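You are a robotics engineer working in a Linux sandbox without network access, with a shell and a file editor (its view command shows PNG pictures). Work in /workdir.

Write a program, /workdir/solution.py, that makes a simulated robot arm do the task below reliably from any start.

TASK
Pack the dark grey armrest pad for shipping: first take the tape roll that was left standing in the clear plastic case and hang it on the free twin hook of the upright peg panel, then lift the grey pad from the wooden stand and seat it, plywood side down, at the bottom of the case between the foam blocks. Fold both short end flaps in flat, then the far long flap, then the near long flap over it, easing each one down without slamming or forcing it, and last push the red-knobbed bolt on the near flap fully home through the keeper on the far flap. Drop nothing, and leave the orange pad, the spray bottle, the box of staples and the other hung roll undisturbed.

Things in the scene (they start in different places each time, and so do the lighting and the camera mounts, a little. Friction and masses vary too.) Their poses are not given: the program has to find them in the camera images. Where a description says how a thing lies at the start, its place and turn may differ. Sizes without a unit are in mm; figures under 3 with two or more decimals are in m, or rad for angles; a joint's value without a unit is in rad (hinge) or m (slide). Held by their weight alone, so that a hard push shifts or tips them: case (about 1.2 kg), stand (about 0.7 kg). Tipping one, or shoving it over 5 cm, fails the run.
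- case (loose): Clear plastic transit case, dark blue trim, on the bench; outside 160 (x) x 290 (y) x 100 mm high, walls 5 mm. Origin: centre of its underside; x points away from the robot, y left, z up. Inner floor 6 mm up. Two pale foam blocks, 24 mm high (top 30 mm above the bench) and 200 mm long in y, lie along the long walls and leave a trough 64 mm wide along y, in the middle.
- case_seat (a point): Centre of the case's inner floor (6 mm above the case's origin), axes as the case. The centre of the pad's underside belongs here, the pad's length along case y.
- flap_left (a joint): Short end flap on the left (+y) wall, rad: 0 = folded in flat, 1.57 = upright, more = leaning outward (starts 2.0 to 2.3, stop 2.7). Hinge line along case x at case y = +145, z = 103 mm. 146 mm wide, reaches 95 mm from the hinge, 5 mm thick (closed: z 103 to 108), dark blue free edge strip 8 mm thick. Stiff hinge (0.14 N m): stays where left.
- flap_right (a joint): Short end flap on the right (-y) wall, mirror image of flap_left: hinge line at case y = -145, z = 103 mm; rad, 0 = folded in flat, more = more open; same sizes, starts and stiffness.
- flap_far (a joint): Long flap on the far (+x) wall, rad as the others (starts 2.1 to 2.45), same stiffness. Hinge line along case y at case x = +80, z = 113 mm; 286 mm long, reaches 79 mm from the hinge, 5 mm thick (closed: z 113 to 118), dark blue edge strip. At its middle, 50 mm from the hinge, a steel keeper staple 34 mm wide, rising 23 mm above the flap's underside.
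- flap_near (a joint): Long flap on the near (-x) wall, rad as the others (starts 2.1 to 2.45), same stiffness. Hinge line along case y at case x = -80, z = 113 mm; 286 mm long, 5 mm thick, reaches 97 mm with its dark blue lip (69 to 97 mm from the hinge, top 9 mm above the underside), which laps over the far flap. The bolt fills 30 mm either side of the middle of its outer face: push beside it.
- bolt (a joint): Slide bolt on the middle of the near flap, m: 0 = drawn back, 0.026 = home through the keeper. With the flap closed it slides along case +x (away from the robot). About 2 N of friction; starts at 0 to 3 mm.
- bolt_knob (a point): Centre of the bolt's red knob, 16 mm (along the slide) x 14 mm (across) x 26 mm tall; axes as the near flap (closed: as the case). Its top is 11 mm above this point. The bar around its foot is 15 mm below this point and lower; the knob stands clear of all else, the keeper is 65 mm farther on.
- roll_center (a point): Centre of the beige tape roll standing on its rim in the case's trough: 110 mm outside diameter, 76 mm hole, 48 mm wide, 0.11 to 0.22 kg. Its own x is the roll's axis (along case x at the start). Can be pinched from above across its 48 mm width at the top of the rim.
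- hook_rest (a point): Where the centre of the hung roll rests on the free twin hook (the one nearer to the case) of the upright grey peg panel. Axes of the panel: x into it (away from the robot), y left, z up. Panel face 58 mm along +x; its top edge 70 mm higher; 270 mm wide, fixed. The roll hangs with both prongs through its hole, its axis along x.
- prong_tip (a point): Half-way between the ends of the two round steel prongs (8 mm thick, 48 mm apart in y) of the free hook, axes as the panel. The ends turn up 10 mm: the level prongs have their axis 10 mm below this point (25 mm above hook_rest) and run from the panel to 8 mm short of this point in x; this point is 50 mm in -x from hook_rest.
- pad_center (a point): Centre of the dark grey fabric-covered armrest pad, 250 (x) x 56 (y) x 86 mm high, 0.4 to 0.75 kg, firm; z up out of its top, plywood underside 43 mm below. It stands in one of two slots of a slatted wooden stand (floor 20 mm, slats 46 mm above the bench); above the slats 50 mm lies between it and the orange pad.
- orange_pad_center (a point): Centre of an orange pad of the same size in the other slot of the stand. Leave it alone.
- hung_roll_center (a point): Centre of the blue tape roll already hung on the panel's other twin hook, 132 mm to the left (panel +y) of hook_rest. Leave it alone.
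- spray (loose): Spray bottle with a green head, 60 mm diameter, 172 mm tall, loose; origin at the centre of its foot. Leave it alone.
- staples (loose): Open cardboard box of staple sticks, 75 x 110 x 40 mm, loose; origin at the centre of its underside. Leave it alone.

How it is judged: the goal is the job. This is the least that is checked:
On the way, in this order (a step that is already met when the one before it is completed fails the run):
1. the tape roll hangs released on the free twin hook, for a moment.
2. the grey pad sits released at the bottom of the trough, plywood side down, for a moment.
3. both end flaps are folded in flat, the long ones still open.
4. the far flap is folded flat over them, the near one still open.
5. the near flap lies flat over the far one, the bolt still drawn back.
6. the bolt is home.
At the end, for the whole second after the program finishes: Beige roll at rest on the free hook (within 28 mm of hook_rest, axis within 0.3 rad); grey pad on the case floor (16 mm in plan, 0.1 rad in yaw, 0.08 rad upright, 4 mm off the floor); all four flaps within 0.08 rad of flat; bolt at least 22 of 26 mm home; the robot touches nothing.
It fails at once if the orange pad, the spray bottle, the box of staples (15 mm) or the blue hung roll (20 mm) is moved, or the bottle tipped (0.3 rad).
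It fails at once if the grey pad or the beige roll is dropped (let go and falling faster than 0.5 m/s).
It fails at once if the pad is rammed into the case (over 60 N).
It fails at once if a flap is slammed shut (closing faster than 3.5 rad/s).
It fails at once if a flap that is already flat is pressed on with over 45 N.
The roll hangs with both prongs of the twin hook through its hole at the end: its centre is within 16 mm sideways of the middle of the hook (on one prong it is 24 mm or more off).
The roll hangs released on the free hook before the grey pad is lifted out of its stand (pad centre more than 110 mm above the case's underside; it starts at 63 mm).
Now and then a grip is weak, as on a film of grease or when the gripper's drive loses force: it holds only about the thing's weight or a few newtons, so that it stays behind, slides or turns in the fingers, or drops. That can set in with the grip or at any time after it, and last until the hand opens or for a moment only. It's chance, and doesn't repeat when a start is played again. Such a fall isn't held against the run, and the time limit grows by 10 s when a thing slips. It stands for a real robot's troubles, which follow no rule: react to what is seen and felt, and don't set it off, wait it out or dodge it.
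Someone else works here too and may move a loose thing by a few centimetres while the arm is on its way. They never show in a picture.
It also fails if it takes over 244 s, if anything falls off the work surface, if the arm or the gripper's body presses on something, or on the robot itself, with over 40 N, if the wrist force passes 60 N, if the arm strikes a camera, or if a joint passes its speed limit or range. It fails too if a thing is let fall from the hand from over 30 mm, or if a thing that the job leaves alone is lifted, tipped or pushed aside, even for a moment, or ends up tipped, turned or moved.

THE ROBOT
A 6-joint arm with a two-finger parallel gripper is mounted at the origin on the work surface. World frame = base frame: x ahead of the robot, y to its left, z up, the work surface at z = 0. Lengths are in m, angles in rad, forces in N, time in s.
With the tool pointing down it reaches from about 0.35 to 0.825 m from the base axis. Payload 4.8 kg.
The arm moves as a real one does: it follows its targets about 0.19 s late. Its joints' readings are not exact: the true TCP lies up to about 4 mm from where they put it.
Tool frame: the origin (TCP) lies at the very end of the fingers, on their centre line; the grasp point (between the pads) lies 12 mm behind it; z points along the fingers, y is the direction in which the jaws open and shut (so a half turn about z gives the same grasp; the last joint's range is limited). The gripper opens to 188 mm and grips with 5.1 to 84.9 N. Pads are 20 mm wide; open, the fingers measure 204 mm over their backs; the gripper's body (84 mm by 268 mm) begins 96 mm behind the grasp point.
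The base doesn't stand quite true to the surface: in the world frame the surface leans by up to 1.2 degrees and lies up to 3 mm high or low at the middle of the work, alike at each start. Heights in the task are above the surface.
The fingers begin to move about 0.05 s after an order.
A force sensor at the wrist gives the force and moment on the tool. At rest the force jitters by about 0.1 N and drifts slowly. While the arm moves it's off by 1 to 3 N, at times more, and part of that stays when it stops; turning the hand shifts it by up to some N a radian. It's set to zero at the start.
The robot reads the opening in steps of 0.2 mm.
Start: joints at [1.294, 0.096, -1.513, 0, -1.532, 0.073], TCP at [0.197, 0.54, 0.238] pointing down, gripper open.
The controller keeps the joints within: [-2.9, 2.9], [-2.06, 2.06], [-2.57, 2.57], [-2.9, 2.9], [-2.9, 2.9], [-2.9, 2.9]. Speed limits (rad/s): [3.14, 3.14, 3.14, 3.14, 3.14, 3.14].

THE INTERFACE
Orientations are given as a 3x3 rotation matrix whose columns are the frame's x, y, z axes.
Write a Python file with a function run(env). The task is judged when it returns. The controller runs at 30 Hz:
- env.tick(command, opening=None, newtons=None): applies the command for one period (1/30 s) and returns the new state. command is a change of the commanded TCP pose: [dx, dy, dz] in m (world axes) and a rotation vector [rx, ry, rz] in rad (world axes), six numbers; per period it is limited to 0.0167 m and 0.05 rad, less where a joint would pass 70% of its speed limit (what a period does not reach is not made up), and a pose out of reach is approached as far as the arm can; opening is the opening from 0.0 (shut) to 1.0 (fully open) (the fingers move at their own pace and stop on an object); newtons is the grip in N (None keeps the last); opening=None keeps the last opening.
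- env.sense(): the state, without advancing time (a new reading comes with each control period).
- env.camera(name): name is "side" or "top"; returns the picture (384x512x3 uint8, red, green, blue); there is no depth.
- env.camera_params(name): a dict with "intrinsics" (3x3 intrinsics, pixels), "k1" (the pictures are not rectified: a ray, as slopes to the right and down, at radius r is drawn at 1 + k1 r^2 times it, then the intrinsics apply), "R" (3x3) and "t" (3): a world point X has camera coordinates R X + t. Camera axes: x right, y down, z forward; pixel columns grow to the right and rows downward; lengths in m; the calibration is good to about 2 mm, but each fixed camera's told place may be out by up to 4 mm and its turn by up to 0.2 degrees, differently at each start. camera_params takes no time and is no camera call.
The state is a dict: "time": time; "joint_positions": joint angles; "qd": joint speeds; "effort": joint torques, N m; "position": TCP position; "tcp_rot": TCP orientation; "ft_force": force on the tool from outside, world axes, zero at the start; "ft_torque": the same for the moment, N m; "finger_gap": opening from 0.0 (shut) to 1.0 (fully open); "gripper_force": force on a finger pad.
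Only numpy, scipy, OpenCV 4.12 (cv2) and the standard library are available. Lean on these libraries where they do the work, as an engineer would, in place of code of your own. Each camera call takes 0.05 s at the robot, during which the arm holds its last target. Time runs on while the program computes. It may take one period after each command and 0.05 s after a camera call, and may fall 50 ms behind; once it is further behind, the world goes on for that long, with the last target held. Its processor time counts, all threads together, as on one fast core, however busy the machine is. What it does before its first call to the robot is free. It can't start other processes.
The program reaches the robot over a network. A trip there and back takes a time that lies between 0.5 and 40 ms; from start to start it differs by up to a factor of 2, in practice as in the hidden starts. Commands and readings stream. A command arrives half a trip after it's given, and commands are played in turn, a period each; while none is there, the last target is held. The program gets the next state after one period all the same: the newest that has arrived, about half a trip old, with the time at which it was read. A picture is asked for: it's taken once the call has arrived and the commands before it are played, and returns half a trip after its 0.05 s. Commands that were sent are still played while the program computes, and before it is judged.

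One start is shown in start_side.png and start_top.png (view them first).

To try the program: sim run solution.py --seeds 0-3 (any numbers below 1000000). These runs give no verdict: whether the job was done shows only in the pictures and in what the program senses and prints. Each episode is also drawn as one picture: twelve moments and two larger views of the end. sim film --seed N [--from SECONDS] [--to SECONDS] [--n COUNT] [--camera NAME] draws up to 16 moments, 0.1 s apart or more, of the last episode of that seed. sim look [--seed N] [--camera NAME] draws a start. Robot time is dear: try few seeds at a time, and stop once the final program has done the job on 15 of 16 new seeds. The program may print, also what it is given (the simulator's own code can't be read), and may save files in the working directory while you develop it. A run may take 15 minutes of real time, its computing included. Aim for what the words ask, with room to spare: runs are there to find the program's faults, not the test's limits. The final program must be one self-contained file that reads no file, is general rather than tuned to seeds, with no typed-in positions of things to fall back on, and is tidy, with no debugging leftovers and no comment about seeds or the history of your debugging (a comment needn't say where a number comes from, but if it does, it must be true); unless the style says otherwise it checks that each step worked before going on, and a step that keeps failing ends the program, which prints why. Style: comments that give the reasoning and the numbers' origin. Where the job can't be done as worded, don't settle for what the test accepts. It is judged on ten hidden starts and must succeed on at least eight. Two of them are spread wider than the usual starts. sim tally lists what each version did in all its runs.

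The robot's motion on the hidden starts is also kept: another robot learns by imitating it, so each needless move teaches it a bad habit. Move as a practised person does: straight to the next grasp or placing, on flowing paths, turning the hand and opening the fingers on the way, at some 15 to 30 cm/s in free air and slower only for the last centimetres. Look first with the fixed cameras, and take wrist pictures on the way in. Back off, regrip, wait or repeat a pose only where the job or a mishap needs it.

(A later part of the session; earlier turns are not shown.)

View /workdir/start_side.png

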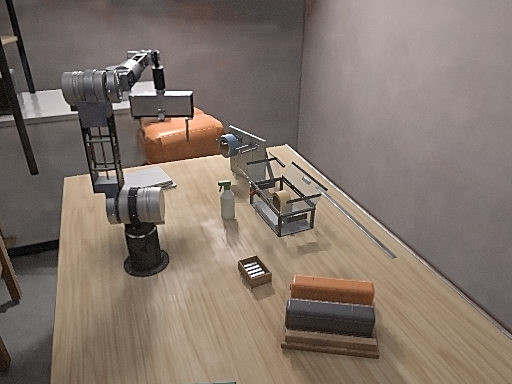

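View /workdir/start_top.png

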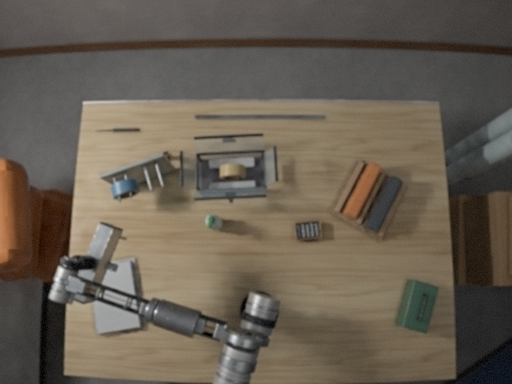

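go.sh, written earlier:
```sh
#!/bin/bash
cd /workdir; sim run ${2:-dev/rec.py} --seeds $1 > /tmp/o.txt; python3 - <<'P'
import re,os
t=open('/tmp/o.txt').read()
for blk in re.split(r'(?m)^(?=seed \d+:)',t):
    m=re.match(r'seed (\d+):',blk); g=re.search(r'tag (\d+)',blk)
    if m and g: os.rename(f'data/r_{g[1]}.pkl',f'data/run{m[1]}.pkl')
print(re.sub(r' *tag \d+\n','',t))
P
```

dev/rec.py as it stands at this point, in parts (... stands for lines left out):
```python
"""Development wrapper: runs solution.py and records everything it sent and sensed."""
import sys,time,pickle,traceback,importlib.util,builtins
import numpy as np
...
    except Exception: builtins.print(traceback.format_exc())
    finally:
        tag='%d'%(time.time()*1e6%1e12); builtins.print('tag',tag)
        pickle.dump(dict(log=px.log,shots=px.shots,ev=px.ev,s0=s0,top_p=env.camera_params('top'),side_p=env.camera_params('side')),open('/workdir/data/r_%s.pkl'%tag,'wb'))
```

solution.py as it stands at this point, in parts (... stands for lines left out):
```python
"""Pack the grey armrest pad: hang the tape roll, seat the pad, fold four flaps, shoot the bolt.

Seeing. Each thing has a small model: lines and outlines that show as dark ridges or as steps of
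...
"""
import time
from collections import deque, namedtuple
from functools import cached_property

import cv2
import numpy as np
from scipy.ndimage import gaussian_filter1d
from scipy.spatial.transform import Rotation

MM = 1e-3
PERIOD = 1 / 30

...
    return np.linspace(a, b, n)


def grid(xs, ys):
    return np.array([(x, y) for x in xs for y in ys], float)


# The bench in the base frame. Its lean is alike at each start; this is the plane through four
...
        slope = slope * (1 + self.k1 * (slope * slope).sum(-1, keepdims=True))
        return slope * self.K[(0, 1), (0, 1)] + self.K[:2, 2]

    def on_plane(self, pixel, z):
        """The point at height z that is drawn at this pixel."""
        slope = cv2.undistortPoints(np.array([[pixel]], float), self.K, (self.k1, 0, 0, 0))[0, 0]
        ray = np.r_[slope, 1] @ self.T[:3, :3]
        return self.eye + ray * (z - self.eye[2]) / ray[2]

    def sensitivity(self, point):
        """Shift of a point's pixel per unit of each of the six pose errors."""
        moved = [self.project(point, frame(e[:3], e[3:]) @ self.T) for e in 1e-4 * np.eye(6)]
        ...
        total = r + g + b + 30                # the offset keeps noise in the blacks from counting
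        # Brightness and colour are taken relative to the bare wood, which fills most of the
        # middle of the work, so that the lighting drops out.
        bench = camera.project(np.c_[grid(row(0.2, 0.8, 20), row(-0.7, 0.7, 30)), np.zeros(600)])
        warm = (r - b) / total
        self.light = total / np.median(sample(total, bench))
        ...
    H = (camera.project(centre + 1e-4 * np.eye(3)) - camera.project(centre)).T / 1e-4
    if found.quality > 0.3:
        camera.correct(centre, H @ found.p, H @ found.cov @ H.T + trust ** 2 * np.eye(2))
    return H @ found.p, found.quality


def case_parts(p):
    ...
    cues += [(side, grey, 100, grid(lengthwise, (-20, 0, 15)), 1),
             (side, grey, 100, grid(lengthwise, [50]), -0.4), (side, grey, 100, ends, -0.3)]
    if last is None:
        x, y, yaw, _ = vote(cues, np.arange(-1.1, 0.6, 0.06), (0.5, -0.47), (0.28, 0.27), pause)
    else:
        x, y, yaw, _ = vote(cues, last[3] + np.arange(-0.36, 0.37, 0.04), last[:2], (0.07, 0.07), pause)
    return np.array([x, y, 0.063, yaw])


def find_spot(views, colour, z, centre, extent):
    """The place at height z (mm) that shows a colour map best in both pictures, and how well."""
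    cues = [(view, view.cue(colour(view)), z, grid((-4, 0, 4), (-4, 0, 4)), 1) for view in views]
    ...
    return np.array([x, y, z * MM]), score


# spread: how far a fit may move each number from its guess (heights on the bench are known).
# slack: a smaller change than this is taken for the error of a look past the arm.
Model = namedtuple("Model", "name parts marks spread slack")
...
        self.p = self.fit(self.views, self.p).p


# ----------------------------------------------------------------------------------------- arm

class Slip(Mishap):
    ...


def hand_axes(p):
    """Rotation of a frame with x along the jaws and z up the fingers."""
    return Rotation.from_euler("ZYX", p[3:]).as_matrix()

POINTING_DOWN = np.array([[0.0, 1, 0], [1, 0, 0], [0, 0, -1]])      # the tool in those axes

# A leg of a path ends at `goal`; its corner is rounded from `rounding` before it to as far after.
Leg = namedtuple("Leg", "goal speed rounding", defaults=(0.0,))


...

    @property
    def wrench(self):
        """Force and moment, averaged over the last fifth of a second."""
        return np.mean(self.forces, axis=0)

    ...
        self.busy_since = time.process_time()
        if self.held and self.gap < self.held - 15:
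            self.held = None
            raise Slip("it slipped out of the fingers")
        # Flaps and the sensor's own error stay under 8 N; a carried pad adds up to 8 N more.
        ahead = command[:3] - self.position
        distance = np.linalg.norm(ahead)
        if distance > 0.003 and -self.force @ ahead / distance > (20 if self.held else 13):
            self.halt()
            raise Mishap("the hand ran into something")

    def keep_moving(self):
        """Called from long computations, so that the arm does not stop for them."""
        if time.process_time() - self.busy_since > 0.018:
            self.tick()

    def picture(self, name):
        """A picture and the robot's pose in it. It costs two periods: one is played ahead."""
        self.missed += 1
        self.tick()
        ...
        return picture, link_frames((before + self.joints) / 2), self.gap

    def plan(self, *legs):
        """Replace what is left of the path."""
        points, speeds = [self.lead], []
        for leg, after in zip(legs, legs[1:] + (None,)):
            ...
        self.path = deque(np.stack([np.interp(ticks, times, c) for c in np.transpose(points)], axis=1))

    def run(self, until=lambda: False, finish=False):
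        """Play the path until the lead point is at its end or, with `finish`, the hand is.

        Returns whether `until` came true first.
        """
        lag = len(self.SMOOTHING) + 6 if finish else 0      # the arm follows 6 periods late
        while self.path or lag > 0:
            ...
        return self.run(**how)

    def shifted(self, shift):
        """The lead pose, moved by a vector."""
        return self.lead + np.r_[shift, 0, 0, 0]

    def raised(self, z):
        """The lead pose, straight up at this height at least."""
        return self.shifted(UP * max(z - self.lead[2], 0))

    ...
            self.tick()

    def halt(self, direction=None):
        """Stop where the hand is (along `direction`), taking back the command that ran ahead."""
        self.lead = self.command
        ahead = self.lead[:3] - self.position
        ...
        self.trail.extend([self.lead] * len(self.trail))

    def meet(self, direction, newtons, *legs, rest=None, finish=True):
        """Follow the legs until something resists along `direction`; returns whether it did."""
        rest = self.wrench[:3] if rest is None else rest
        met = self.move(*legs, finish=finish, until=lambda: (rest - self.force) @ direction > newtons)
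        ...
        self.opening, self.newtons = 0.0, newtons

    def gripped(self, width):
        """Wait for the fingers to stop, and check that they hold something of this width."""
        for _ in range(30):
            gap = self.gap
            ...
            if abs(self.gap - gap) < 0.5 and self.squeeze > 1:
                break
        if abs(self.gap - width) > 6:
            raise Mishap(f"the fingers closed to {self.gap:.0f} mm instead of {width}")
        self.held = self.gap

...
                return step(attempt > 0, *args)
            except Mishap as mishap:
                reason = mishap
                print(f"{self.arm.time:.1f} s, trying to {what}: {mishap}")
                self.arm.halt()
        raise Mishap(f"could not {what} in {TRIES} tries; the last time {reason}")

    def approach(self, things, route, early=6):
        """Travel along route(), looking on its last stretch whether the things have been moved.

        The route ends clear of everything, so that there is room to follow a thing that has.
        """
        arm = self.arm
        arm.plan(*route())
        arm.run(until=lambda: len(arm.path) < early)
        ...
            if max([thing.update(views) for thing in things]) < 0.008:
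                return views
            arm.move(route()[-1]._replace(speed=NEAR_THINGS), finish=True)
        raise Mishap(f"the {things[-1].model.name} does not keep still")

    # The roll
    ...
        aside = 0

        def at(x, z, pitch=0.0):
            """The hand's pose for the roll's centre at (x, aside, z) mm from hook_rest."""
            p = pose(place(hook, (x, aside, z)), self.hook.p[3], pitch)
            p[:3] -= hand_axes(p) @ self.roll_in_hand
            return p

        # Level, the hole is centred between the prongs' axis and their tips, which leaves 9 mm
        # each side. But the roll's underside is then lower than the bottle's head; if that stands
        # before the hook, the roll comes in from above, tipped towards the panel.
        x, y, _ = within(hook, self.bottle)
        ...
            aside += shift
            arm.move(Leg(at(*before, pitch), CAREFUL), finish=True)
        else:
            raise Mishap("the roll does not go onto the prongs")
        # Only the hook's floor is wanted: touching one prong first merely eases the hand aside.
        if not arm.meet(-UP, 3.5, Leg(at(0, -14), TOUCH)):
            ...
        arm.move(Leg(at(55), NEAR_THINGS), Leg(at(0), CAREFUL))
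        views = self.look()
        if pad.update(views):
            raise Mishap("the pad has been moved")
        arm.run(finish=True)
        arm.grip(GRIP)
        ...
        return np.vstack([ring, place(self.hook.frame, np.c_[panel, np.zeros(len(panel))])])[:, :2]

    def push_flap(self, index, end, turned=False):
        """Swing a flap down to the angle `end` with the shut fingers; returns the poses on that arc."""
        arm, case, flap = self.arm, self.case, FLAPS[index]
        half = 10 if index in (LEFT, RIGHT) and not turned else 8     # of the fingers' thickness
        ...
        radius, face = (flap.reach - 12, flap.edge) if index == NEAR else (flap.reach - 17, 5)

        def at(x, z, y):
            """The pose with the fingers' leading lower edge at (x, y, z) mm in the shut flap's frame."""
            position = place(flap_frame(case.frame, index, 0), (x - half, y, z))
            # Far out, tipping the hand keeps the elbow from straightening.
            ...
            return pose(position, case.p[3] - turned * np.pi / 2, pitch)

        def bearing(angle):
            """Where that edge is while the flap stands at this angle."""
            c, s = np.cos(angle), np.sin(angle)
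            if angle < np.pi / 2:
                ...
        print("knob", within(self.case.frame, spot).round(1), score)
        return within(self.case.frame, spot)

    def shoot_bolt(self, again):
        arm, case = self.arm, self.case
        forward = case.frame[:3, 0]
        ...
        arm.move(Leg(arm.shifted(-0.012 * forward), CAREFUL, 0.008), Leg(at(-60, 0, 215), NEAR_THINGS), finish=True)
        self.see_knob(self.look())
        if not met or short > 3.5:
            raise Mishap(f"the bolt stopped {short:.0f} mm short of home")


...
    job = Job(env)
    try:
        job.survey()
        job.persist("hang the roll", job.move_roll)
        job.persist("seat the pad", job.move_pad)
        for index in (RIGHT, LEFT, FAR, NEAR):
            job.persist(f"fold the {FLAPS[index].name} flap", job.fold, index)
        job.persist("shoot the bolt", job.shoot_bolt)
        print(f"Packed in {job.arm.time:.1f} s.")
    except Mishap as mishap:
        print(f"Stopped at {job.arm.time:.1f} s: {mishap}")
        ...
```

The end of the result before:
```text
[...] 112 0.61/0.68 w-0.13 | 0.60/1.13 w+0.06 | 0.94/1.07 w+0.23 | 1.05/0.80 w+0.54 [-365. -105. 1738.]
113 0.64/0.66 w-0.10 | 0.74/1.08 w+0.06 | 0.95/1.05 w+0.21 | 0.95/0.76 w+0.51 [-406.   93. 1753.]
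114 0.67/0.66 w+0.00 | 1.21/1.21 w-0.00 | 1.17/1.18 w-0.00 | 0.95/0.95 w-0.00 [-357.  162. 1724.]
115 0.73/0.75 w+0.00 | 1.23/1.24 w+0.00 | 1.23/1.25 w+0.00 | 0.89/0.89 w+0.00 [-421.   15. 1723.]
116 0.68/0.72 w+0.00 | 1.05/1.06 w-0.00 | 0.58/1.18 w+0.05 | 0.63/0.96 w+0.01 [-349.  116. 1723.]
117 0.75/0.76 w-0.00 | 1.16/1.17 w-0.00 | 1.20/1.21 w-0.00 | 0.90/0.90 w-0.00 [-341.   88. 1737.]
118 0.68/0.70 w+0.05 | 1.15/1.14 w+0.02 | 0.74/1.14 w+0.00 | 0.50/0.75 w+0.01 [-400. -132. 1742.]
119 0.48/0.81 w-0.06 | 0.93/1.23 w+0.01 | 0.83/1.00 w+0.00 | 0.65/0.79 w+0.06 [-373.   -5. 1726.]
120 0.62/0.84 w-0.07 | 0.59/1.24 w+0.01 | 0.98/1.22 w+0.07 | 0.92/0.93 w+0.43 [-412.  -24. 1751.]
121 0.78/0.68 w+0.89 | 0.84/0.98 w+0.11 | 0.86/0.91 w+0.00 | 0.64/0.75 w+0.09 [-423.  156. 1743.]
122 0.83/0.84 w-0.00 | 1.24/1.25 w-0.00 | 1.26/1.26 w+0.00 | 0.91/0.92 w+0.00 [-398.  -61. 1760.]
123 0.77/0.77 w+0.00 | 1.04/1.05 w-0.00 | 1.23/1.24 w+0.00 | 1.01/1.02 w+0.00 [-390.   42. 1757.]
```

```bash
cd /workdir && cp solution.py dev/v2.py && python3 - <<'E'
s=open('solution.py').read()
def rep(a,b,n=1):
    global s
    assert s.count(a)==n,(s.count(a),a)
    s=s.replace(a,b)
rep("""from scipy.ndimage import gaussian_filter1d
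""","""from scipy.ndimage import gaussian_filter1d
from scipy.optimize import differential_evolution
from scipy.spatial import KDTree
""")
rep('''def grid(xs, ys):
    return np.array([(x, y) for x in xs for y in ys], float)
''','''def grid(*axes):
    return np.array(list(product(*axes)), float)
''')
rep("from functools import cached_property\n","from functools import cached_property\nfrom itertools import product\n")
i=s.index("    def on_plane"); j=s.index("    def sensitivity"); s=s[:i]+s[j:]
rep("np.c_[grid(row(0.2, 0.8, 20), row(-0.7, 0.7, 30)), np.zeros(600)]","grid(row(0.2, 0.8, 20), row(-0.7, 0.7, 30), [0])")
rep("""    return H @ found.p, found.quality
""","")
rep("np.arange(-1.1, 0.6, 0.06)","np.arange(-1.0, 1.01, 0.06)")
i=s.index("def find_spot"); j=s.index("# spread: how far")
s=s[:i]+'''def find_bottle(views, pause):
    """The spray bottle's head, the only green thing between the robot and the case."""
    cues = [(view, view.cue(np.clip(view.green - 0.04, 0, 0.1)), 160, grid((-4, 0, 4), (-4, 0, 4)), 1)
            for view in views]
    x, y, _, _ = vote(cues, [0], (0.42, 0.15), (0.2, 0.3), pause, cell=0.004)
    return np.array([x, y, 0])


def roll_likeness(views, first_views, stood, pause):
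    """A score for poses (x, y, z, yaw, tilt) of the beige roll once it has left where it stood.

    It is the colour of the wood, so it is told by its outline, by its dark hole and by having not
    been there in the first pictures. It scores 2 to 3.5 in plain view and an empty hook under 0.7.
    """
    ring, axis = drum(1, 0)[:36:2], np.array([1.0, 0, 0])
    # Pieces of edge, round the two rims and along the tread: their middle, half their extent and
    # the faces that meet there. A piece is on the outline if just one of these faces the camera.
    pieces = []
    for n, t, end in ((n, np.cross(axis, n), end) for n in ring for end in (-axis, axis)):
        pieces += [(55 * n + 24 * end, 9.6 * t, n, end),
                   (55 * n + 12 * end, 12 * axis, n - 0.176 * t, n + 0.176 * t)]     # 10 degrees
    middle, half, *faces = map(np.array, zip(*pieces))
    maps = []
    for view, first in zip(views, first_views):
        new = np.maximum(abs(view.log - first.log) / 0.25, abs(view.warm - first.warm) / 0.4)
        new = np.maximum(np.clip(cv2.GaussianBlur(new, (0, 0), 1) * 1.5 - 0.4, 0, 1), first.hidden)
        old_place = view.camera.project(place(stood, 1.1 * ROLL)).astype(np.int32)
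        cv2.fillConvexPoly(new, cv2.convexHull(old_place), 1)
        beige = np.clip((view.warm - 0.3) / 0.5, 0, 1) * np.clip((2.3 - view.warm) / 0.4, 0, 1)
        maps.append((view.camera, view.cue(beige * (0.3 + 0.7 * new) - 0.3, 0.7),
                     cv2.GaussianBlur(view.log, (0, 0), 0.7),
                     view.cue(cv2.dilate(new, np.ones((5, 5))), 0.7)))
        pause()

    def score(poses):
        poses = np.atleast_2d(poses)
        turn = Rotation.from_euler("ZY", poses[:, 3:]).as_matrix().swapaxes(1, 2) * MM
        centre, total = poses[:, None, :3], 0
        for camera, beige, log, new in maps:
            eye = (camera.eye - centre) @ turn.swapaxes(1, 2)
            front = 24 * np.sign(eye) * axis
            a, b, body, face, hole = (camera.project(points @ turn + centre) for points in (
                middle - half, middle + half, drum(42, 15)[::4], front + 46 * ring, front + 29 * ring))
            at, length = (a + b) / 2, np.linalg.norm(b - a, axis=-1)
            out = (b - a)[..., ::-1] * (1.5, -1.5) / (length[..., None] + 1e-6)
            out *= np.sign(((at - camera.project(centre)) * out).sum(-1, keepdims=True))
            length *= (eye * faces[0]).sum(-1) * (eye * faces[1]).sum(-1) < 0
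            contrast = np.minimum(abs(sample(log, at - out) - sample(log, at + out)) / 0.25, 1)
            edge = (sample(beige, at - out) - sample(beige, at + out)) / 2 + sample(new, at) * contrast
            darker = np.clip((sample(log, face) - sample(log, hole)) / 0.35, -0.5, 1) * sample(new, face)
            total += np.average(edge, 1, length) + 0.5 * sample(beige, body).mean(1) + 0.7 * darker.mean(1)
        return total

    return score


def best_pose(score, centre, extent):
    """The highest score within `extent` of `centre`, and the pose that has it."""
    found = differential_evolution(
        lambda poses: -score(poses.T), np.c_[np.subtract(centre, extent), np.add(centre, extent)],
        strategy="randtobest1bin", popsize=60, maxiter=60, tol=0.004, mutation=(0.3, 0.8),
        recombination=0.8, polish=False, vectorized=True, updating="deferred", rng=0)
    return -found.fun, found.x


'''+s[j:]
i=s.index("# ----------------------------------------------------------------------------------------- arm")
open('/tmp/head.py','w').write(s[:i])
E
cat > /tmp/tail.py <<'E'
# ----------------------------------------------------------------------------------------- arm

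UP = np.array([0.0, 0, 1])
FREE, CARRY, NEAR_THINGS, CAREFUL, TOUCH = 0.28, 0.24, 0.14, 0.07, 0.025      # m/s
TURN_RATE = 1.0                               # rad/s; a period allows 1.5
FULL_OPENING = 188                            # mm
GRIP = 60                                     # N: ample for 7 N of pad, and both things are firm


def pose(position, yaw, pitch=0.0, lean=0.0):
    """A hand pose. The jaws open along `yaw`; pitch tips their line and lean turns about it."""
    return np.r_[position, yaw, pitch, lean]


def hand_axes(p):
    """Rotation of a frame with x along the jaws and z up the fingers."""
    return Rotation.from_euler("ZYX", p[3:]).as_matrix()


POINTING_DOWN = np.array([[0.0, 1, 0], [1, 0, 0], [0, 0, -1]])      # the tool in those axes


def tool_frame(p):
    T = frame(p[:3])
    T[:3, :3] = hand_axes(p) @ POINTING_DOWN
    return T


# A leg of a path ends at `goal`; its corner is rounded from `rounding` before it to as far after.
Leg = namedtuple("Leg", "goal speed rounding", defaults=(0.0,))


class Arm:
    SMOOTHING = np.hanning(15)[1:-1] / np.hanning(15).sum()       # about 0.45 s

    def __init__(self, env):
        self.env = env
        state = env.sense()
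        # The arm starts at known angles, which shows by how much its joints' readings are off.
        self.misreading = np.clip(state["joint_positions"] - START_JOINTS, -0.01, 0.01)
        self.forces = deque(maxlen=6)
        self.read(state)
        self.sent = BENCH @ self.links[-1]
        angles = Rotation.from_matrix(self.links[-1][:3, :3] @ POINTING_DOWN).as_euler("ZYX")
        self.home = np.r_[self.position, angles]
        self.path, self.lead = deque(), self.home.copy()
        self.trail = deque([self.lead] * len(self.SMOOTHING), maxlen=len(self.SMOOTHING))
        self.opening = self.next_opening = FULL_OPENING
        self.astride = 0.0                    # up to this height the fingers flank what they let go
        self.held = None                      # width of what is in the fingers
        self.weak = 0                         # periods for which the grip has been felt to be weak
        self.backing_off = None               # the way out of a bump
        self.missed = 0                       # periods lost to pictures, still to be made up
        self.busy_since = time.process_time()

    def read(self, state):
        self.time, self.joints = state["time"], state["joint_positions"] - self.misreading
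        self.links = link_frames(self.joints)
        self.position = self.links[-1][:3, 3]
        self.reported = frame(state["position"])
        self.reported[:3, :3] = state["tcp_rot"]
        self.force = state["ft_force"] @ BENCH[:3, :3]
        self.forces.append(np.r_[self.force, state["ft_torque"] @ BENCH[:3, :3]])
        self.gap, self.squeeze = state["finger_gap"] * FULL_OPENING, state["gripper_force"]

    @property
    def wrench(self):
        """Force and moment, averaged over the last fifth of a second."""
        return np.mean(self.forces, axis=0)

    @property
    def command(self):
        return self.SMOOTHING @ np.array(self.trail)

    def tick(self):
        """Play one period of the path, watching for slips and bumps."""
        for _ in range(2 if self.missed > 0 else 1):
            self.lead = self.path.popleft() if self.path else self.lead
            self.trail.append(self.lead)
        self.missed = max(self.missed - 1, 0)
        if self.position[2] > self.astride:
            self.opening, self.astride = self.next_opening, 0.0
        command = self.command
        # The controller steers the reported pose, so the misreading is put back in.
        wanted = BENCH @ tool_frame(command) @ np.linalg.inv(BENCH @ self.links[-1]) @ self.reported
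        shift = wanted[:3, 3] - self.sent[:3, 3]
        turn = Rotation.from_matrix(wanted[:3, :3] @ self.sent[:3, :3].T).as_rotvec()
        # Stay inside a period's limits, as the controller would lose the excess.
        share = 1 / max(1, np.linalg.norm(shift) / 0.016, np.linalg.norm(turn) / 0.045)
        self.sent[:3, 3] += share * shift
        self.sent[:3, :3] = frame(rotvec=share * turn)[:3, :3] @ self.sent[:3, :3]
        self.read(self.env.tick(share * np.r_[shift, turn], self.opening / FULL_OPENING, GRIP))
        self.busy_since = time.process_time()

        self.weak = self.weak + 1 if self.held and self.squeeze < 0.75 * GRIP else 0
        if self.held and self.gap < self.held - 15:
            self.held = None
            raise Mishap("it slipped out of the fingers")
        # Flaps and the sensor's own error stay under 8 N; a carried pad adds up to 8 N more.
        ahead = command[:3] - self.position
        distance = np.linalg.norm(ahead)
        if distance > 0.003 and -self.force @ ahead / distance > (20 if self.held else 13):
            self.halt()
            self.backing_off = -ahead / distance
            raise Mishap("the hand ran into something")

    def keep_moving(self):
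        """Called from long computations, so that the arm does not stop for them."""
        if time.process_time() - self.busy_since > 0.018:
            self.tick()

    def picture(self, name):
        """A picture and the robot's pose in it. It costs two periods: one is played ahead."""
        self.missed += 1
        self.tick()
        before, picture = self.joints, self.env.camera(name)
        self.read(self.env.sense())
        self.missed += 1
        self.busy_since = time.process_time()
        return picture, link_frames((before + self.joints) / 2), self.gap

    def plan(self, *legs):
        """Replace what is left of the path."""
        points, speeds = [self.lead], []
        for leg, after in zip(legs, legs[1:] + (None,)):
            if after and leg.rounding:
                ends = [leg.goal + (other - leg.goal) * min(
                    most, leg.rounding / (np.linalg.norm((other - leg.goal)[:3]) + 1e-9))
                    for other, most in ((points[-1], 1), (after.goal, 0.5))]
                u = row(0, 1, 9)[:, None]
                points += list((1 - u) ** 2 * ends[0] + 2 * u * (1 - u) * leg.goal + u ** 2 * ends[1])
                speeds += list(row(leg.speed, after.speed, 9))
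            else:
                points.append(leg.goal)
                speeds.append(leg.speed)
        steps = np.diff(points, axis=0)
        times = np.r_[0, np.cumsum(np.maximum(np.linalg.norm(steps[:, :3], axis=1) / speeds,
                                              np.linalg.norm(steps[:, 3:], axis=1) / TURN_RATE))]
        ticks = np.arange(PERIOD, times[-1] + PERIOD, PERIOD)
        self.path = deque(np.stack([np.interp(ticks, times, c) for c in np.transpose(points)], axis=1))

    def run(self, until=lambda: False, finish=False):
        """Play the path until the lead point is at its end or, with `finish`, the hand is.

        Returns whether `until` came true first.
        """
        lag = len(self.SMOOTHING) + 6 if finish else 0      # the arm follows 6 periods late
        while self.path or lag > 0:
            lag -= not self.path
            self.tick()
            if until():
                return True
        return False

    def move(self, *legs, **how):
        self.plan(*legs)
        return self.run(**how)

    def shifted(self, shift):
        """The lead pose, moved by a vector."""
        return self.lead + pose(shift, 0)

    def raised(self, z):
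        """The lead pose, straight up at this height at least."""
        return self.shifted(UP * max(z - self.lead[2], 0))

    def wait(self, seconds):
        for _ in range(round(seconds / PERIOD)):
            self.tick()

    def halt(self, direction=None):
        """Stop where the hand is (along `direction`), taking back the command that ran ahead."""
        self.lead = self.command
        ahead = self.lead[:3] - self.position
        self.lead[:3] -= ahead if direction is None else direction * (ahead @ direction)
        self.path.clear()
        self.trail.extend([self.lead] * len(self.trail))

    def give_up_path(self):
        """Ease to a stop after a mishap, drawing back a little if it was a bump."""
        self.path.clear()
        if self.backing_off is not None:
            self.plan(Leg(self.shifted(0.012 * self.backing_off), CAREFUL))
            self.backing_off = None

    def meet(self, direction, newtons, *legs, rest=None, finish=True):
        """Follow the legs until something resists along `direction`; returns whether it did."""
        rest = self.wrench[:3] if rest is None else rest
        met = self.move(*legs, finish=finish, until=lambda: (rest - self.force) @ direction > newtons)
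        if met:
            self.halt(direction)
        return met

    def open(self, width):
        """Set the fingers, as soon as they are clear of what they last let go."""
        self.next_opening = width

    def let_go(self, width, depth):
        """Open to `width`, and stay so until the hand has risen by `depth` (both in mm)."""
        self.opening = self.next_opening = width
        self.held, self.astride = None, self.position[2] + depth * MM
        self.wait(0.1)

    def close(self):
        self.next_opening = self.astride = 0.0

    def check_grip(self, width):
        """Wait for the fingers to stop, and check that they hold something of this width."""
        for _ in range(30):
            gap = self.gap
            self.tick()
            if abs(self.gap - gap) < 0.5 and self.squeeze > 1:
                break
        if abs(self.gap - width) > 6:
            raise Mishap(f"the fingers closed to {self.gap:.0f} mm instead of {width}")
        self.held = self.gap


# ----------------------------------------------------------------------------------------- job

TRIES = 4
ROLL_PINCH = 31           # mm from the roll's centre up to the fingertips: the pads cover its rim

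# How the roll is held. centre: its place in the hand's axes; level: the hand's angles, from the
# panel's, that level its axis; tipping: their change that tips its top towards the panel by 1 rad;
# release: the opening that frees it and how far the fingers must then rise, mm.
Hold = namedtuple("Hold", "centre level tipping release")


class GaveUp(Exception):
    """The job cannot be finished."""


class Job:
    def __init__(self, env):
        self.arm = Arm(env)
        self.cameras = [Camera(name, env.camera_params(name)) for name in ("top", "side")]
        self.first_views = self.case = self.hook = self.roll = self.pad = self.bottle = None
        self.hold = self.pad_pinch = None
        self.roll_astray = self.seen_hanging = False

    def look(self):
        return [View(camera, *self.arm.picture(camera.name)) for camera in self.cameras]

    def persist(self, what, action, *args):
        """Do action(again, *args); after a mishap come to rest and try again, a few times."""
        for attempt in range(TRIES):
            try:
                if attempt:
                    self.arm.run(finish=True)
                return action(attempt > 0, *args)
            except Mishap as mishap:
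                reason = mishap
                print(f"{self.arm.time:.1f} s, trying to {what}: {mishap}")
                self.arm.give_up_path()
        raise GaveUp(f"could not {what} in {TRIES} tries; the last time {reason}")

    def survey(self, again):
        """Find what the first moves depend on. The pad is looked for on the way to it."""
        pause = self.arm.keep_moving
        self.first_views = views = self.look()
        if not again:
            for view in views:
                calibrate(view, 0.6, pause)   # far from the work, in a corner of the pictures
        self.case = Thing(CASE, guess_case, views, pause)
        self.hook = Thing(HOOK, guess_hook, views, pause)
        self.roll = Thing(BEIGE_ROLL, lambda views, *_: guess_roll(views, self.case.p, pause),
                          views, pause)

    def approach(self, things, route, early=6):
        """Travel along route(), looking on its last stretch whether the things have been moved.

        The route ends clear of everything, so that there is room to follow a thing that has.
        The look is taken `early` periods before the lead point gets there.
        """
        arm = self.arm
        arm.move(*route(), until=lambda: len(arm.path) < early)
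        for _ in range(TRIES):
            views = self.look()
            if max([thing.update(views) for thing in things]) < 0.008:
                return views
            arm.move(route()[-1]._replace(speed=NEAR_THINGS), finish=True)
        raise Mishap(f"the {things[-1].model.name} does not keep still")

    def lift(self, grasp, width):
        """Start lifting what the fingers are closing on at the pose `grasp`.

        If the grip is felt to be weak while the thing is still at its place, it is taken anew.
        """
        arm = self.arm
        for _ in range(TRIES):
            arm.check_grip(width)
            arm.move(Leg(grasp + pose(0.02 * UP, 0), CAREFUL), Leg(grasp + pose(0.165 * UP, 0), CARRY),
                     until=lambda: arm.weak > 3 or arm.lead[2] > grasp[2] + 0.07)
            if arm.weak <= 3:
                return
            print(f"{arm.time:.1f} s: the grip is weak ({arm.squeeze:.0f} N), taking it anew")
            arm.halt()
            arm.meet(-UP, 9, Leg(grasp, TOUCH))
            arm.let_go(width + 12, 0)
            arm.wait(0.1)
            arm.close()
        raise Mishap("the grip stays weak")

    def tall_things(self):
        """Points on what stands round the case: the bottle, the panel with its brace and rolls."""
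        bottle = grid(row(0, 2 * np.pi, 16), row(10, 172, 15))
        bottle = np.c_[30 * np.cos(bottle[:, 0]), 30 * np.sin(bottle[:, 0]), bottle[:, 1]]
        panel = [grid([58], row(-69, 201, 24), row(-170, 70, 20)),
                 grid(row(58, 150, 8), (-69, 201), row(-170, 0, 14)),
                 grid(row(-50, 58, 10), (-24, 24, 108, 156), [30]), ROLL, ROLL + (0, 132, 0)]
        return np.vstack([self.bottle + bottle * MM, place(self.hook.frame, np.vstack(panel))])

    # The roll

    def move_roll(self, again):
        if not self.arm.held:
            if not self.roll_astray:
                self.take_roll(again)
            elif (fallen := self.find_fallen_roll()) is None:
                return
            else:
                self.take_fallen_roll(fallen)
        self.hang_roll()

    def take_roll(self, again):
        """Pinch the roll across its width, where it stands in the trough."""
        arm, roll = self.arm, self.roll

        def at(height):
            return pose(roll.p[:3] + UP * (ROLL_PINCH + height) * MM, roll.p[3])

        def route():
            if np.linalg.norm((at(0) - arm.lead)[:2]) < 0.1:
                return [Leg(arm.raised(at(60)[2]), NEAR_THINGS, 0.01), Leg(at(60), NEAR_THINGS)]
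            above = at(0)
            rise = arm.lead + 0.3 * (above - arm.lead)
            above[2] = rise[2] = self.hook.p[2] + 0.125           # 55 mm over the panel
            return [Leg(rise, FREE, 0.1), Leg(above, FREE, 0.1), Leg(at(60), NEAR_THINGS)]

        self.roll_astray = again              # if this too fails, it may not be standing any more
        arm.open(84)                          # 18 mm to spare each side, well inside the walls
        self.approach([self.case, roll], route)
        arm.move(Leg(at(45), NEAR_THINGS), Leg(at(0), CAREFUL), finish=True)
        grasp = at(0)
        arm.close()
        views = self.look()
        self.lift(grasp, 48)
        # The hand stood still just where the pad must go: the best place to correct the cameras.
        for view in views:
            calibrate(view, 0.25, arm.keep_moving)
        for thing in (self.case, self.hook, roll):
            thing.remeasure()
        self.bottle = find_bottle(views, arm.keep_moving)
        # The jaws centre the roll along its axis; across it, it stays where it stood. Opened to
        # 72 mm at the hook, the far finger stays 10 mm off the panel.
        self.hold = Hold((roll.p[:3] - grasp[:3]) @ hand_axes(grasp) * (0, 1, 1),
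                         (0, 0, 0), (0, 1, 0), (72, 30))

    def hang_roll(self):
        arm, hook, hold = self.arm, self.hook.frame, self.hold
        aside = 0

        def at(x, z, tip=0.0):
            """The hand's pose for the roll's centre at (x, aside, z) mm from hook_rest."""
            p = pose(place(hook, (x, aside, z)), self.hook.p[3])
            p[3:] += hold.level + np.multiply(tip, hold.tipping)
            p[:3] -= hand_axes(p) @ hold.centre
            return p

        # Level, the hole is centred between the prongs' axis and their tips, which leaves 9 mm
        # each side. But the roll's underside is then lower than the bottle's head; if that stands
        # before the hook, the roll comes in from above, tipped towards the panel.
        x, y, _ = within(hook, self.bottle)
        if -150 < x < -30 and abs(y) < 90:
            before, entered, through = (-85, 57, 0.35), (-66, 47, 0.35), (-12, 46, 0.35)
        else:
            before, entered, through = (-92, 30, 0), (-70, 30, 0), (-4, 30, 0)
        over = at(before[0] - 8, 125, before[2])      # its underside clears flaps, prongs and bottle
        arm.plan(Leg(arm.raised(over[2]), CARRY, 0.06), Leg(over, CARRY, 0.045),
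                 Leg(at(*before), NEAR_THINGS))
        arm.run(until=lambda: arm.position[2] > 0.14)
        self.roll_astray = True               # from this height it would not land on its rim
        arm.run()
        for _ in range(TRIES):
            if arm.meet(hook[:3, 0], 5, Leg(at(*entered), 0.05), Leg(at(*through), CAREFUL, 0.012),
                        Leg(at(0, 10), CAREFUL), finish=False):
                # A prong on the rim twists the hand; the hole must move towards that prong.
                arm.wait(0.2)
                shift = 6 * np.sign(arm.wrench[5])
                print(f"{arm.time:.1f} s: the roll met a prong, shifting it {shift:+.0f} mm")
                arm.move(Leg(arm.shifted(-0.008 * hook[:3, 0]), CAREFUL))
            # Touching one prong first merely eases the hand aside, until both bear.
            elif arm.meet(-UP, 5, Leg(at(0, -14), TOUCH)):
                arm.let_go(*hold.release)
                arm.move(Leg(arm.shifted(hold.release[1] * MM * UP), NEAR_THINGS))
                return
            else:
                shift = 0
                print(f"{arm.time:.1f} s: the hook did not take the roll's weight")
                arm.move(Leg(at(*through), CAREFUL))
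            arm.move(Leg(at(*entered), CAREFUL), Leg(at(*before), CAREFUL))
            aside += shift
            arm.move(Leg(at(*before), CAREFUL), finish=True)
        raise GaveUp("the roll does not go onto the prongs")

    def likeness(self, views):
        return roll_likeness(views, self.first_views, self.roll.frame, self.arm.keep_moving)

    def find_fallen_roll(self):
        """Its pose (x, y, z, yaw, tilt), or None if it has fallen onto its hook."""
        arm, quarter = self.arm, np.pi / 2
        # From its starting place the arm hides nothing. 0.33 m up the hand clears everything.
        arm.move(Leg(arm.raised(0.33), CARRY, 0.05), Leg(np.r_[arm.home[:2], 0.33, arm.home[3:]], FREE),
                 finish=True)
        views = self.look()
        self.bottle = find_bottle(views, arm.keep_moving)
        self.case.update(views)
        score = self.likeness(views)
        hung = best_pose(score, (*self.hook.p[:4], 0), (0.012, 0.008, 0.004, 0.15, 0.15))
        flat = best_pose(score, (0.5, 0.2, 0.024, 0, quarter), (0.3, 0.45, 0, 0, 0))
        standing = best_pose(score, (0.5, 0.2, 0.055, 0, 0), (0.3, 0.45, 0, quarter, 0))
        in_case = best_pose(score, (*self.case.p[:2], 0.1, 0, 0), (0.09, 0.15, 0.06, quarter, quarter))
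        # Lying flat is by far the likeliest, and the shadow of a flat roll looks like a standing one.
        best = max(hung, flat, standing, in_case, key=lambda found: found[0] + 0.4 * (found is flat))
        if best[0] < 1.5:
            raise Mishap("the roll cannot be made out in the pictures")
        self.seen_hanging = best is hung
        return None if best is hung else best[1]

    def take_fallen_roll(self, fallen):
        """Grip it across its diameter, which works at any tilt: turning the hand about the line of
        the jaws then levels its axis. The way in is straight down, where the hand has most room.
        """
        arm, case = self.arm, self.case
        centre, (heading, tilt) = fallen[:3], fallen[3:]
        walls = np.vstack([grid((-80, 80), row(-145, 145, 25), row(10, 110, 9)),
                           grid(row(-80, 80, 14), (-145, 145), row(10, 100, 9))])
        flaps = [place(flap_frame(case.frame, i, angle),
                       grid(row(0, flap.reach, 8), row(-1, 1, 24) * flap.half_length, [4]))
                 for i, (flap, angle) in enumerate(zip(FLAPS, case.p[4:]))]
        base = np.vstack([drum(110, 0)[:, [1, 2, 0]] + (0, 0, z) for z in row(0, 320, 12)]) * MM
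        scene = KDTree(np.vstack([self.tall_things(), place(case.frame, walls), *flaps, base]))
        hand = np.vstack([grid((-24, 24), row(-133, 133, 18), row(-223, -127, 5)),
                          grid((-10, 10), (-76, -68, 68, 76), row(-120, 0, 10)),
                          grid((-60, -40), (-12, 12), [-108]), grid((-25, 25), (-25, 25), row(-370, -240, 6))])

        def grasp_pose(yaw, lean):
            p = pose(centre, yaw, 0, lean)
            p[:3] -= hand_axes(p)[:, 2] * 0.012           # the grasp point is 12 mm behind the tips
            return p

        def room(option):
            T = tool_frame(grasp_pose(*option[:2]))
            # The wrist must be within the elbow's range of the shoulder, and clear of the base.
            wrist = (T @ np.linalg.inv(TOOL))[:3, 3] - LINKS[0][0]
            if not 0.36 < np.linalg.norm(wrist) < 0.88 or np.hypot(*wrist[:2]) < 0.28:
                return -1
            swept = place(T, hand) + row(0, 0.24, 9)[:, None, None] * UP
            return min(scene.query(swept, distance_upper_bound=0.05)[0].min(), 0.04) - 0.005 * abs(option[1])

        # Options: the hand's yaw, its lean now and its lean at the hook. The yaws suit the last
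        # joint; at the hook the fingers may point towards the panel by up to 0.7 rad.
        bearing = np.arctan2(centre[1], centre[0])
        lowest, highest = bearing - np.pi - 0.6, bearing + 0.6
        if abs(tilt) > 1.4:
            options = [(yaw, -0.95, np.pi / 2 - 0.95) for yaw in np.arange(lowest, highest, 0.15)]
        else:
            options = [(heading + k * np.pi / 2, lean, lean + tilt * (1 if k % 4 == 3 else -1))
                       for k in (-3, -1, 1) for lean in np.arange(-0.9, 0.91, 0.15)]
        options = [o for o in options if lowest <= o[0] <= highest and -0.15 < o[2] < 0.7]
        option = max(options, key=room, default=None)
        if option is None or room(option) < 0.008:
            raise GaveUp("the roll has fallen where the hand has no room to take it")
        grasp = grasp_pose(*option[:2])
        arm.open(136)                         # 13 mm to spare each side
        arm.move(Leg(np.r_[grasp[:2], 0.33, grasp[3:]], FREE, 0.04), Leg(grasp + pose(0.09 * UP, 0), NEAR_THINGS),
                 Leg(grasp, CAREFUL), finish=True)
        arm.close()
        self.lift(grasp, 110)
        arm.move(Leg(arm.raised(0.3), CARRY))
        # Opened by 5 mm each side, the left finger stays 9 mm off the blue roll.
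        self.hold = Hold(0.012 * UP, (-np.pi / 2, 0, option[2]), (0, 0, -1), (120, 75))

    # The pad

    def move_pad(self, again):
        if not self.arm.held:
            x, y, _ = abs(within(self.case.frame, self.arm.position))
            if again and x < 80 and y < 145 and self.pad_fell_into_seat():
                return
            self.take_pad()
        self.seat_pad()

    def take_pad(self):
        arm, case = self.arm, self.case
        self.pad = pad = self.pad or Thing(GREY_PAD, guess_pad, self.first_views, arm.keep_moving)
        # The fingertips go as deep as the long flaps will let them at the seat, where the housing
        # reaches 54 mm out over both. This is their height over the pad's centre (49 mm up there).
        flaps = max(113 + min(FLAPS[i].reach * np.sin(case.p[4 + i]), 57 * abs(np.tan(case.p[4 + i])))
                    for i in (FAR, NEAR))
        self.pad_pinch = np.clip(flaps + 4 + HOUSING[:, 2].max() - 49, 8, 27)

        def at(height):
            return pose(pad.p[:3] + UP * (self.pad_pinch + height) * MM, pad.p[3] - np.pi / 2)

        def route():
            if np.linalg.norm((at(0) - arm.lead)[:2]) < 0.05:
                return [Leg(arm.raised(at(70)[2]), NEAR_THINGS, 0.01), Leg(at(70), NEAR_THINGS)]
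            height = self.hook.p[2] + 0.11 if arm.lead[1] > case.p[1] - 0.145 else at(160)[2]
            return [Leg(arm.raised(height), FREE, 0.04), Leg(at(185), FREE, 0.07), Leg(at(70), NEAR_THINGS)]

        # The right flap can overhang the pad, or the fingers' way down beside it: stand it up first.
        edge = place(flap_frame(case.frame, RIGHT, case.p[4 + RIGHT]), row((95, -73, 8), (95, 73, 8), 30))
        x, y, _ = abs(within(pad.frame, edge)).T
        if np.any((x < 28) & (y < 65) | (x < 131) & (y < 34)) and case.p[4 + RIGHT] > 1.85:
            self.push_flap(RIGHT, 1.75, from_afar=True, turned=True)
            case.p[4 + RIGHT] = 1.75
            arm.move(Leg(arm.shifted(0.015 * (UP - case.frame[:3, 1])), NEAR_THINGS))
        arm.open(88)                          # 16 mm to spare each side, 20 mm off the orange pad
        views = self.approach([pad], route)
        arm.plan(Leg(at(55), NEAR_THINGS), Leg(at(0), CAREFUL))
        if not self.seen_hanging and self.likeness(views)((*self.hook.p[:4], 0))[0] < 1:
            arm.give_up_path()
            self.persist("hang the roll", self.move_roll)
            self.seen_hanging = True
            raise Mishap("the roll was not seen on its hook and had to be seen to first")
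        self.seen_hanging = True
        arm.run()
        views = self.look()
        if pad.update(views):
            raise Mishap("the pad has been moved")
        arm.run(finish=True)
        arm.close()
        self.lift(at(0), 56)
        case.update(views, clear_view=True)
        self.bottle = find_bottle(views, arm.keep_moving)

    def seat_pad(self):
        arm, case = self.arm, self.case
        aside = 0

        def at(height):
            return pose(place(case.frame, (aside, 0, 49 + self.pad_pinch + height)), case.p[3])

        # 225 mm up its underside is 30 mm over the flaps, which it clears before it turns.
        self.approach([case], lambda: [Leg(arm.raised(at(225)[2]), CARRY, 0.04),
                                       Leg(at(225), CARRY, 0.05), Leg(at(140), NEAR_THINGS)])
        arm.move(Leg(at(55), NEAR_THINGS))
        carrying = arm.wrench
        # The trough leaves 4 mm each side. Should the pad stop on the foam, 24 mm up, it is tried
        # to either side in turn. Stopping lower means that it has slid a little in the fingers.
        for next_aside in (4, -4, 8, -8, None):
            met = arm.meet(-UP, 9, Leg(at(16), 0.04), Leg(at(-8), TOUCH), rest=carrying[:3])
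            height = (arm.position - at(0)[:3])[2] / MM
            if met and height < 20:
                break
            if not met or next_aside is None:
                raise Mishap(f"the pad stopped {height:.0f} mm from the floor")
            print(f"{arm.time:.1f} s: the pad stopped {height:.0f} mm up, trying {next_aside:+} mm aside")
            clear, aside = at(height + 8), next_aside
            arm.move(Leg(clear, CAREFUL), Leg(at(height + 8), CAREFUL), finish=True)
        arm.let_go(80, 42)
        arm.move(Leg(at(40), NEAR_THINGS), Leg(at(60), FREE))

    def pad_fell_into_seat(self):
        """After a fall over the case: feel whether the pad's top is 92 mm up at both ends."""
        arm, case = self.arm, self.case

        def at(y, z):
            return pose(place(case.frame, (0, y, z)), case.p[3])

        arm.open(0)
        self.approach([case], lambda: [Leg(arm.raised(0.22), NEAR_THINGS, 0.02), Leg(at(-80, 220), FREE)])
        for y in (-80, 80):
            arm.move(Leg(at(y, 135), NEAR_THINGS, 0.01), Leg(at(y, 110), CAREFUL))
            met = arm.meet(-UP, 5, Leg(at(y, 84), TOUCH), rest=np.zeros(3))
            level = met and abs(arm.position[2] / MM - 92) < 4
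            arm.move(Leg(at(y, 135), NEAR_THINGS))
            if not level:
                raise GaveUp("the pad has fallen askew into the case, where it cannot be gripped")
        top = self.look()[0]
        trough = top.camera.project(place(case.frame, grid([0], row(-100, 100, 20), [92])))
        if sample(top.cue(top.warm), trough).max() > 0.7:
            raise GaveUp("the pad has fallen into the trough plywood side up")
        return True

    # The flaps and the bolt

    def push_flap(self, index, end, from_afar, turned=False):
        """Swing a flap down to the angle `end` with the shut fingers; returns the poses on that arc."""
        arm, case, flap = self.arm, self.case, FLAPS[index]
        half = 10 if index in (LEFT, RIGHT) and not turned else 8     # of the fingers' thickness
        # The fingertips bear just inside the edge strip, or on the near flap's lip.
        radius, face = (flap.reach - 12, flap.edge) if index == NEAR else (flap.reach - 17, 5)

        def at(x, z, y):
            """The pose with the fingers' leading lower edge at (x, y, z) mm in the shut flap's frame."""
            position = place(flap_frame(case.frame, index, 0), (x - half, y, z))
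            # Far out, tipping the hand keeps the elbow from straightening.
            pitch = -np.clip((np.hypot(*position[:2]) - 0.78) * 3, 0, 0.25)
            return pose(position, case.p[3] - turned * np.pi / 2, pitch)

        def bearing(angle):
            """Where that edge is while the flap stands at this angle."""
            c, s = np.cos(angle), np.sin(angle)
            if angle < np.pi / 2:
                return radius * c - face * s, radius * s + face * c
            # Leaning out, the flap is pushed at its free edge by the fingers' side. They rise a
            # little faster than it does, so that their friction helps to lift it.
            return flap.reach * c - flap.edge * s, flap.reach * (s - 1) + radius + (flap.edge + 14) * c

        def room(y):
            outside = at(bearing(case.p[4 + index])[0] - 18, 0, y)
            return min(np.linalg.norm((obstacles - outside[:3])[:, :2], axis=1).min(), 0.06)

        # Beside the keeper and the bolt; the first place with room for the fingers is taken.
        obstacles = self.tall_things()
        y = max({FAR: (-45, 45), NEAR: (-52, 52)}.get(index, (0, -45, 45)), key=room)

        def route():
            """Over the flap's free edge from inside, and down behind it."""
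            angle = case.p[4 + index]
            x, top = bearing(angle)[0], flap.reach * np.sin(angle)
            over = flap.reach + 35 if from_afar else top + 28
            clear = arm.raised(self.hook.p[2] + 0.11 if from_afar else max(arm.lead[2] + 0.02, 0.14))
            return [Leg(clear, FREE if from_afar else NEAR_THINGS, 0.02),
                    Leg(at(x + 2 * half + 15, over, y), FREE, 0.03),
                    Leg(at(x - 20, over, y), NEAR_THINGS, 0.015), Leg(at(x - 20, top + 6, y), NEAR_THINGS)]

        arm.open(0)
        self.approach([case], route, early=14)
        angle = case.p[4 + index]
        x, z = bearing(angle)
        # 0.1 m/s swings it at 1.3 to 1.7 rad/s, under half the rate that counts as slamming.
        arc = [Leg(at(*bearing(a), y), 0.1) for a in np.r_[np.arange(angle, end, -0.1)[1:], end]]
        arm.move(Leg(at(x - 16, z - 6, y), NEAR_THINGS), Leg(at(x, z, y), CAREFUL), *arc)
        return lambda angle: at(*bearing(angle), y)

    def fold(self, again, index):
        arm, case = self.arm, self.case
        if again:                             # the whole sweep, from as wide as it may now stand
            arm.move(Leg(arm.raised(0.25), NEAR_THINGS), finish=True)
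            case.p[4 + index] = flap_angle(self.look(), case.p, index, case.p[4 + index] - 0.1)
        on_arc = self.push_flap(index, 0.3, from_afar=again)
        # The hinge resists with 2 N, so 7 N is its stop. The height there tells whether it is flat.
        met = arm.meet(-UP, 7, Leg(on_arc(0.15), 0.05), Leg(on_arc(0), TOUCH), Leg(on_arc(-0.09), TOUCH),
                       rest=np.zeros(3))
        height = (arm.position - on_arc(0)[:3])[2] / MM
        if not met or abs(height) > 4:
            raise Mishap(f"the fingers stopped {height:.0f} mm from where the flap lies flat")
        case.p[4 + index] = 0

    def shoot_bolt(self, again):
        arm, case = self.arm, self.case

        def at(x, y, z):
            return pose(place(case.frame, (x, y, z)), case.p[3])

        # The knob's centre starts at x = -35 (65 mm short of the keeper) and ends at -9; the
        # fingers' centre is 16 mm behind it. Their tips pass 12 mm over the bar.
        self.approach([case], lambda: [Leg(arm.raised(0.15), NEAR_THINGS, 0.025),
                                       Leg(at(-70, -22, 156), NEAR_THINGS)], early=30)
        arm.move(Leg(at(-70, 0, 143), CAREFUL, 0.01), Leg(at(-60, 0, 143), CAREFUL))
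        # It slides with 2 N, so 6 N is its stop, and where that is met tells whether it is home.
        forward = case.frame[:3, 0]
        met = arm.meet(forward, 8 if again else 6, Leg(at(-35, 0, 143), 0.04), Leg(at(-14, 0, 143), TOUCH),
                       rest=np.zeros(3))
        short = -25 - within(case.frame, arm.position)[0]
        arm.move(Leg(arm.shifted(-0.012 * forward), CAREFUL, 0.008), Leg(at(-60, 0, 215), NEAR_THINGS),
                 finish=True)
        if not met:
            raise Mishap("the fingers did not meet the knob")
        if short > 2.5:
            raise Mishap(f"the bolt stopped {short:.0f} mm short of home")


def run(env):
    job = Job(env)
    try:
        job.persist("find the things", job.survey)
        job.persist("hang the roll", job.move_roll)
        job.persist("seat the pad", job.move_pad)
        for index in (RIGHT, LEFT, FAR, NEAR):
            job.persist(f"fold the {FLAPS[index].name} flap", job.fold, index)
        job.persist("shoot the bolt", job.shoot_bolt)
        print(f"Packed in {job.arm.time:.1f} s.")
    except GaveUp as reason:
        print(f"Stopped at {job.arm.time:.1f} s: {reason}.")
E
cat /tmp/head.py /tmp/tail.py > solution.py
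cat > dev/rec.py <<'E'
"""Development wrapper: runs solution.py and records everything it sent and sensed."""
import sys,time,pickle,traceback,importlib.util,builtins
import numpy as np
sp=importlib.util.spec_from_file_location('S','/workdir/solution.py'); S=importlib.util.module_from_spec(sp); sp.loader.exec_module(S)
class Proxy:
    def __init__(s,env): s.env=env; s.log=[]; s.shots=[]; s.ev=[]; s.t=0
    def sense(s): return s.env.sense()
    def camera_params(s,n): return s.env.camera_params(n)
    def tick(s,c,o=None,n=None):
        st=s.env.tick(c,o,n); s.log.append(dict(st,c=np.array(c),o=o)); s.t=st['time']; return st
    def camera(s,n):
        a=s.env.sense(); im=s.env.camera(n); s.shots.append(dict(n=n,im=im,a=a,b=s.env.sense())); return im
def run(env):
    px=Proxy(env); s0=env.sense(); J=[None]; cur=['']; notes=[]
    ocal=S.calibrate
    def cal(*a): ocal(*a); px.ev.append((px.t,'calibrate',(np.zeros(2),0),len(px.shots)))
    S.calibrate=cal
    def wrapm(name):
        f=getattr(S.Job,name)
        def g(self,*a,**k):
            J[0]=self; cur[0]=name; px.ev.append((px.t,'>'+name,[x for x in a if isinstance(x,int)],len(px.shots))); r=f(self,*a,**k)
            if name=='find_fallen_roll': builtins.print('fallen',None if r is None else r.round(3))
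            if name=='take_fallen_roll': builtins.print('hold',self.arm.lead.round(2),self.hold.level)
            return r
        setattr(S.Job,name,g)
    for n in('take_roll','hang_roll','take_pad','seat_pad','fold','shoot_bolt','find_fallen_roll','take_fallen_roll','pad_fell_into_seat'): wrapm(n)
    ofit=S.Thing.fit
    def tfit(self,views,start):
        r=ofit(self,views,start); px.ev.append((px.t,self.model.name,(r.p.copy(),r.quality,r.cov),len(px.shots))); return r
    S.Thing.fit=tfit
    oup=S.Thing.update
    def up(self,*a,**k):
        r=oup(self,*a,**k)
        if 0<r<9: builtins.print('%.1f'%px.t,'MOVED',self.model.name,round(r*1e3,1))
        return r
    S.Thing.update=up
    omeet=S.Arm.meet
    def meet(arm,*a,**k):
        r=omeet(arm,*a,**k); j=J[0]
        if r:
            p=S.within(j.hook.frame,arm.position+S.hand_axes(arm.lead)@j.hold.centre) if cur[0]=='hang_roll' else S.within(j.case.frame,arm.position)
            if cur[0]=='seat_pad': p[2]-=49+j.pad_pinch
            notes.append(cur[0][:4]+'(%.1f %.1f %.1f)'%tuple(p) if cur[0]!='fold' else 'z%.1f'%p[2])
        return r
    S.Arm.meet=meet
    olike=S.roll_likeness
    def like(*a):
        f=olike(*a)
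        if cur[0]=='take_pad': notes.append('hangs %.2f'%f((*J[0].hook.p[:4],0))[0])
        return f
    S.roll_likeness=like
    try: S.run(px)
    except Exception: builtins.print(traceback.format_exc())
    finally:
        F=np.linalg.norm([l['ft_force'] for l in px.log],axis=1); q=np.array([l['joint_positions'] for l in px.log]); qd=np.array([l['qd'] for l in px.log])
        builtins.print(*notes); builtins.print('peak F %.0f at %.1f, qd %.2f, |q| %s, min q %.2f'%(F.max(),px.log[F.argmax()]['time'],abs(qd).max(),abs(q).max(0).round(1),min(max(e[2][1] for e in px.ev if e[1]==n and e[3]==k) for n,k in {(e[1],e[3]) for e in px.ev if e[1] in('case','hook','beige roll','grey pad')})))
        tag='%d'%(time.time()*1e6%1e12); builtins.print('tag',tag)
        pickle.dump(dict(log=px.log,shots=px.shots,ev=px.ev,s0=s0,top_p=env.camera_params('top'),side_p=env.camera_params('side')),open('/workdir/data/r_%s.pkl'%tag,'wb'))
E
python3 -m pyflakes solution.py 2>/dev/null; python3 -c "import scipy;print(scipy.__version__)"; dev/go.sh 2,30,31
```

```text
1.16.1
seed 2: ran (28.72 s)
  peaks (forces smoothed over 0.04 s; joint_speed as a share of its limit): {'wrist_N': 30.98, 'joint_speed': 0.22}
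  printed:
    19.8 s, trying to seat the pad: the hand ran into something
    22.3 s, trying to seat the pad: the hand ran into something
    24.9 s, trying to seat the pad: the hand ran into something
    27.4 s, trying to seat the pad: the hand ran into something
    Stopped at 27.4 s: could not seat the pad in 4 tries; the last time the hand ran into something.
    hang(1.7 -2.5 0.1) hangs 3.17
    peak F 25 at 22.4, qd 0.70, |q| [1.3 0.3 1.7 0.  1.7 1.5], min q 0.63
seed 30: ran (50.18 s)
  peaks (forces smoothed over 0.04 s; joint_speed as a share of its limit): {'wrist_N': 14.77, 'joint_speed': 0.31}
  printed:
    16.3 MOVED grey pad 8.2
    16.3 s, trying to seat the pad: the pad has been moved
    Packed in 48.9 s.
    hang(0.2 0.3 0.6) hangs 3.36 seat(0.5 -0.4 -0.2) z107.5 z107.6 z117.6 z121.6 shoo(-26.2 0.5 142.5)
    peak F 15 at 35.9, qd 0.88, |q| [1.3 0.7 2.  0.  1.7 1.7], min q 0.58
seed 31: ran (48.03 s)
  peaks (forces smoothed over 0.04 s; joint_speed as a share of its limit): {'wrist_N': 16.61, 'joint_speed': 0.3}
  printed:
    Packed in 46.7 s.
    hang(0.4 -1.2 0.1) hangs 2.92 seat(0.2 -0.3 -0.4) z107.6 z107.5 z117.6 z121.6 shoo(-26.6 0.4 142.4)
    peak F 17 at 33.6, qd 0.84, |q| [1.3 0.5 2.1 0.  1.7 1.9], min q 0.63
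seed 2 drawn, picture: /workdir/pics/film_80_2.png
seed 30 drawn, picture: /workdir/pics/film_80_30.png
seed 31 drawn, picture: /workdir/pics/film_80_31.png
3 run
```

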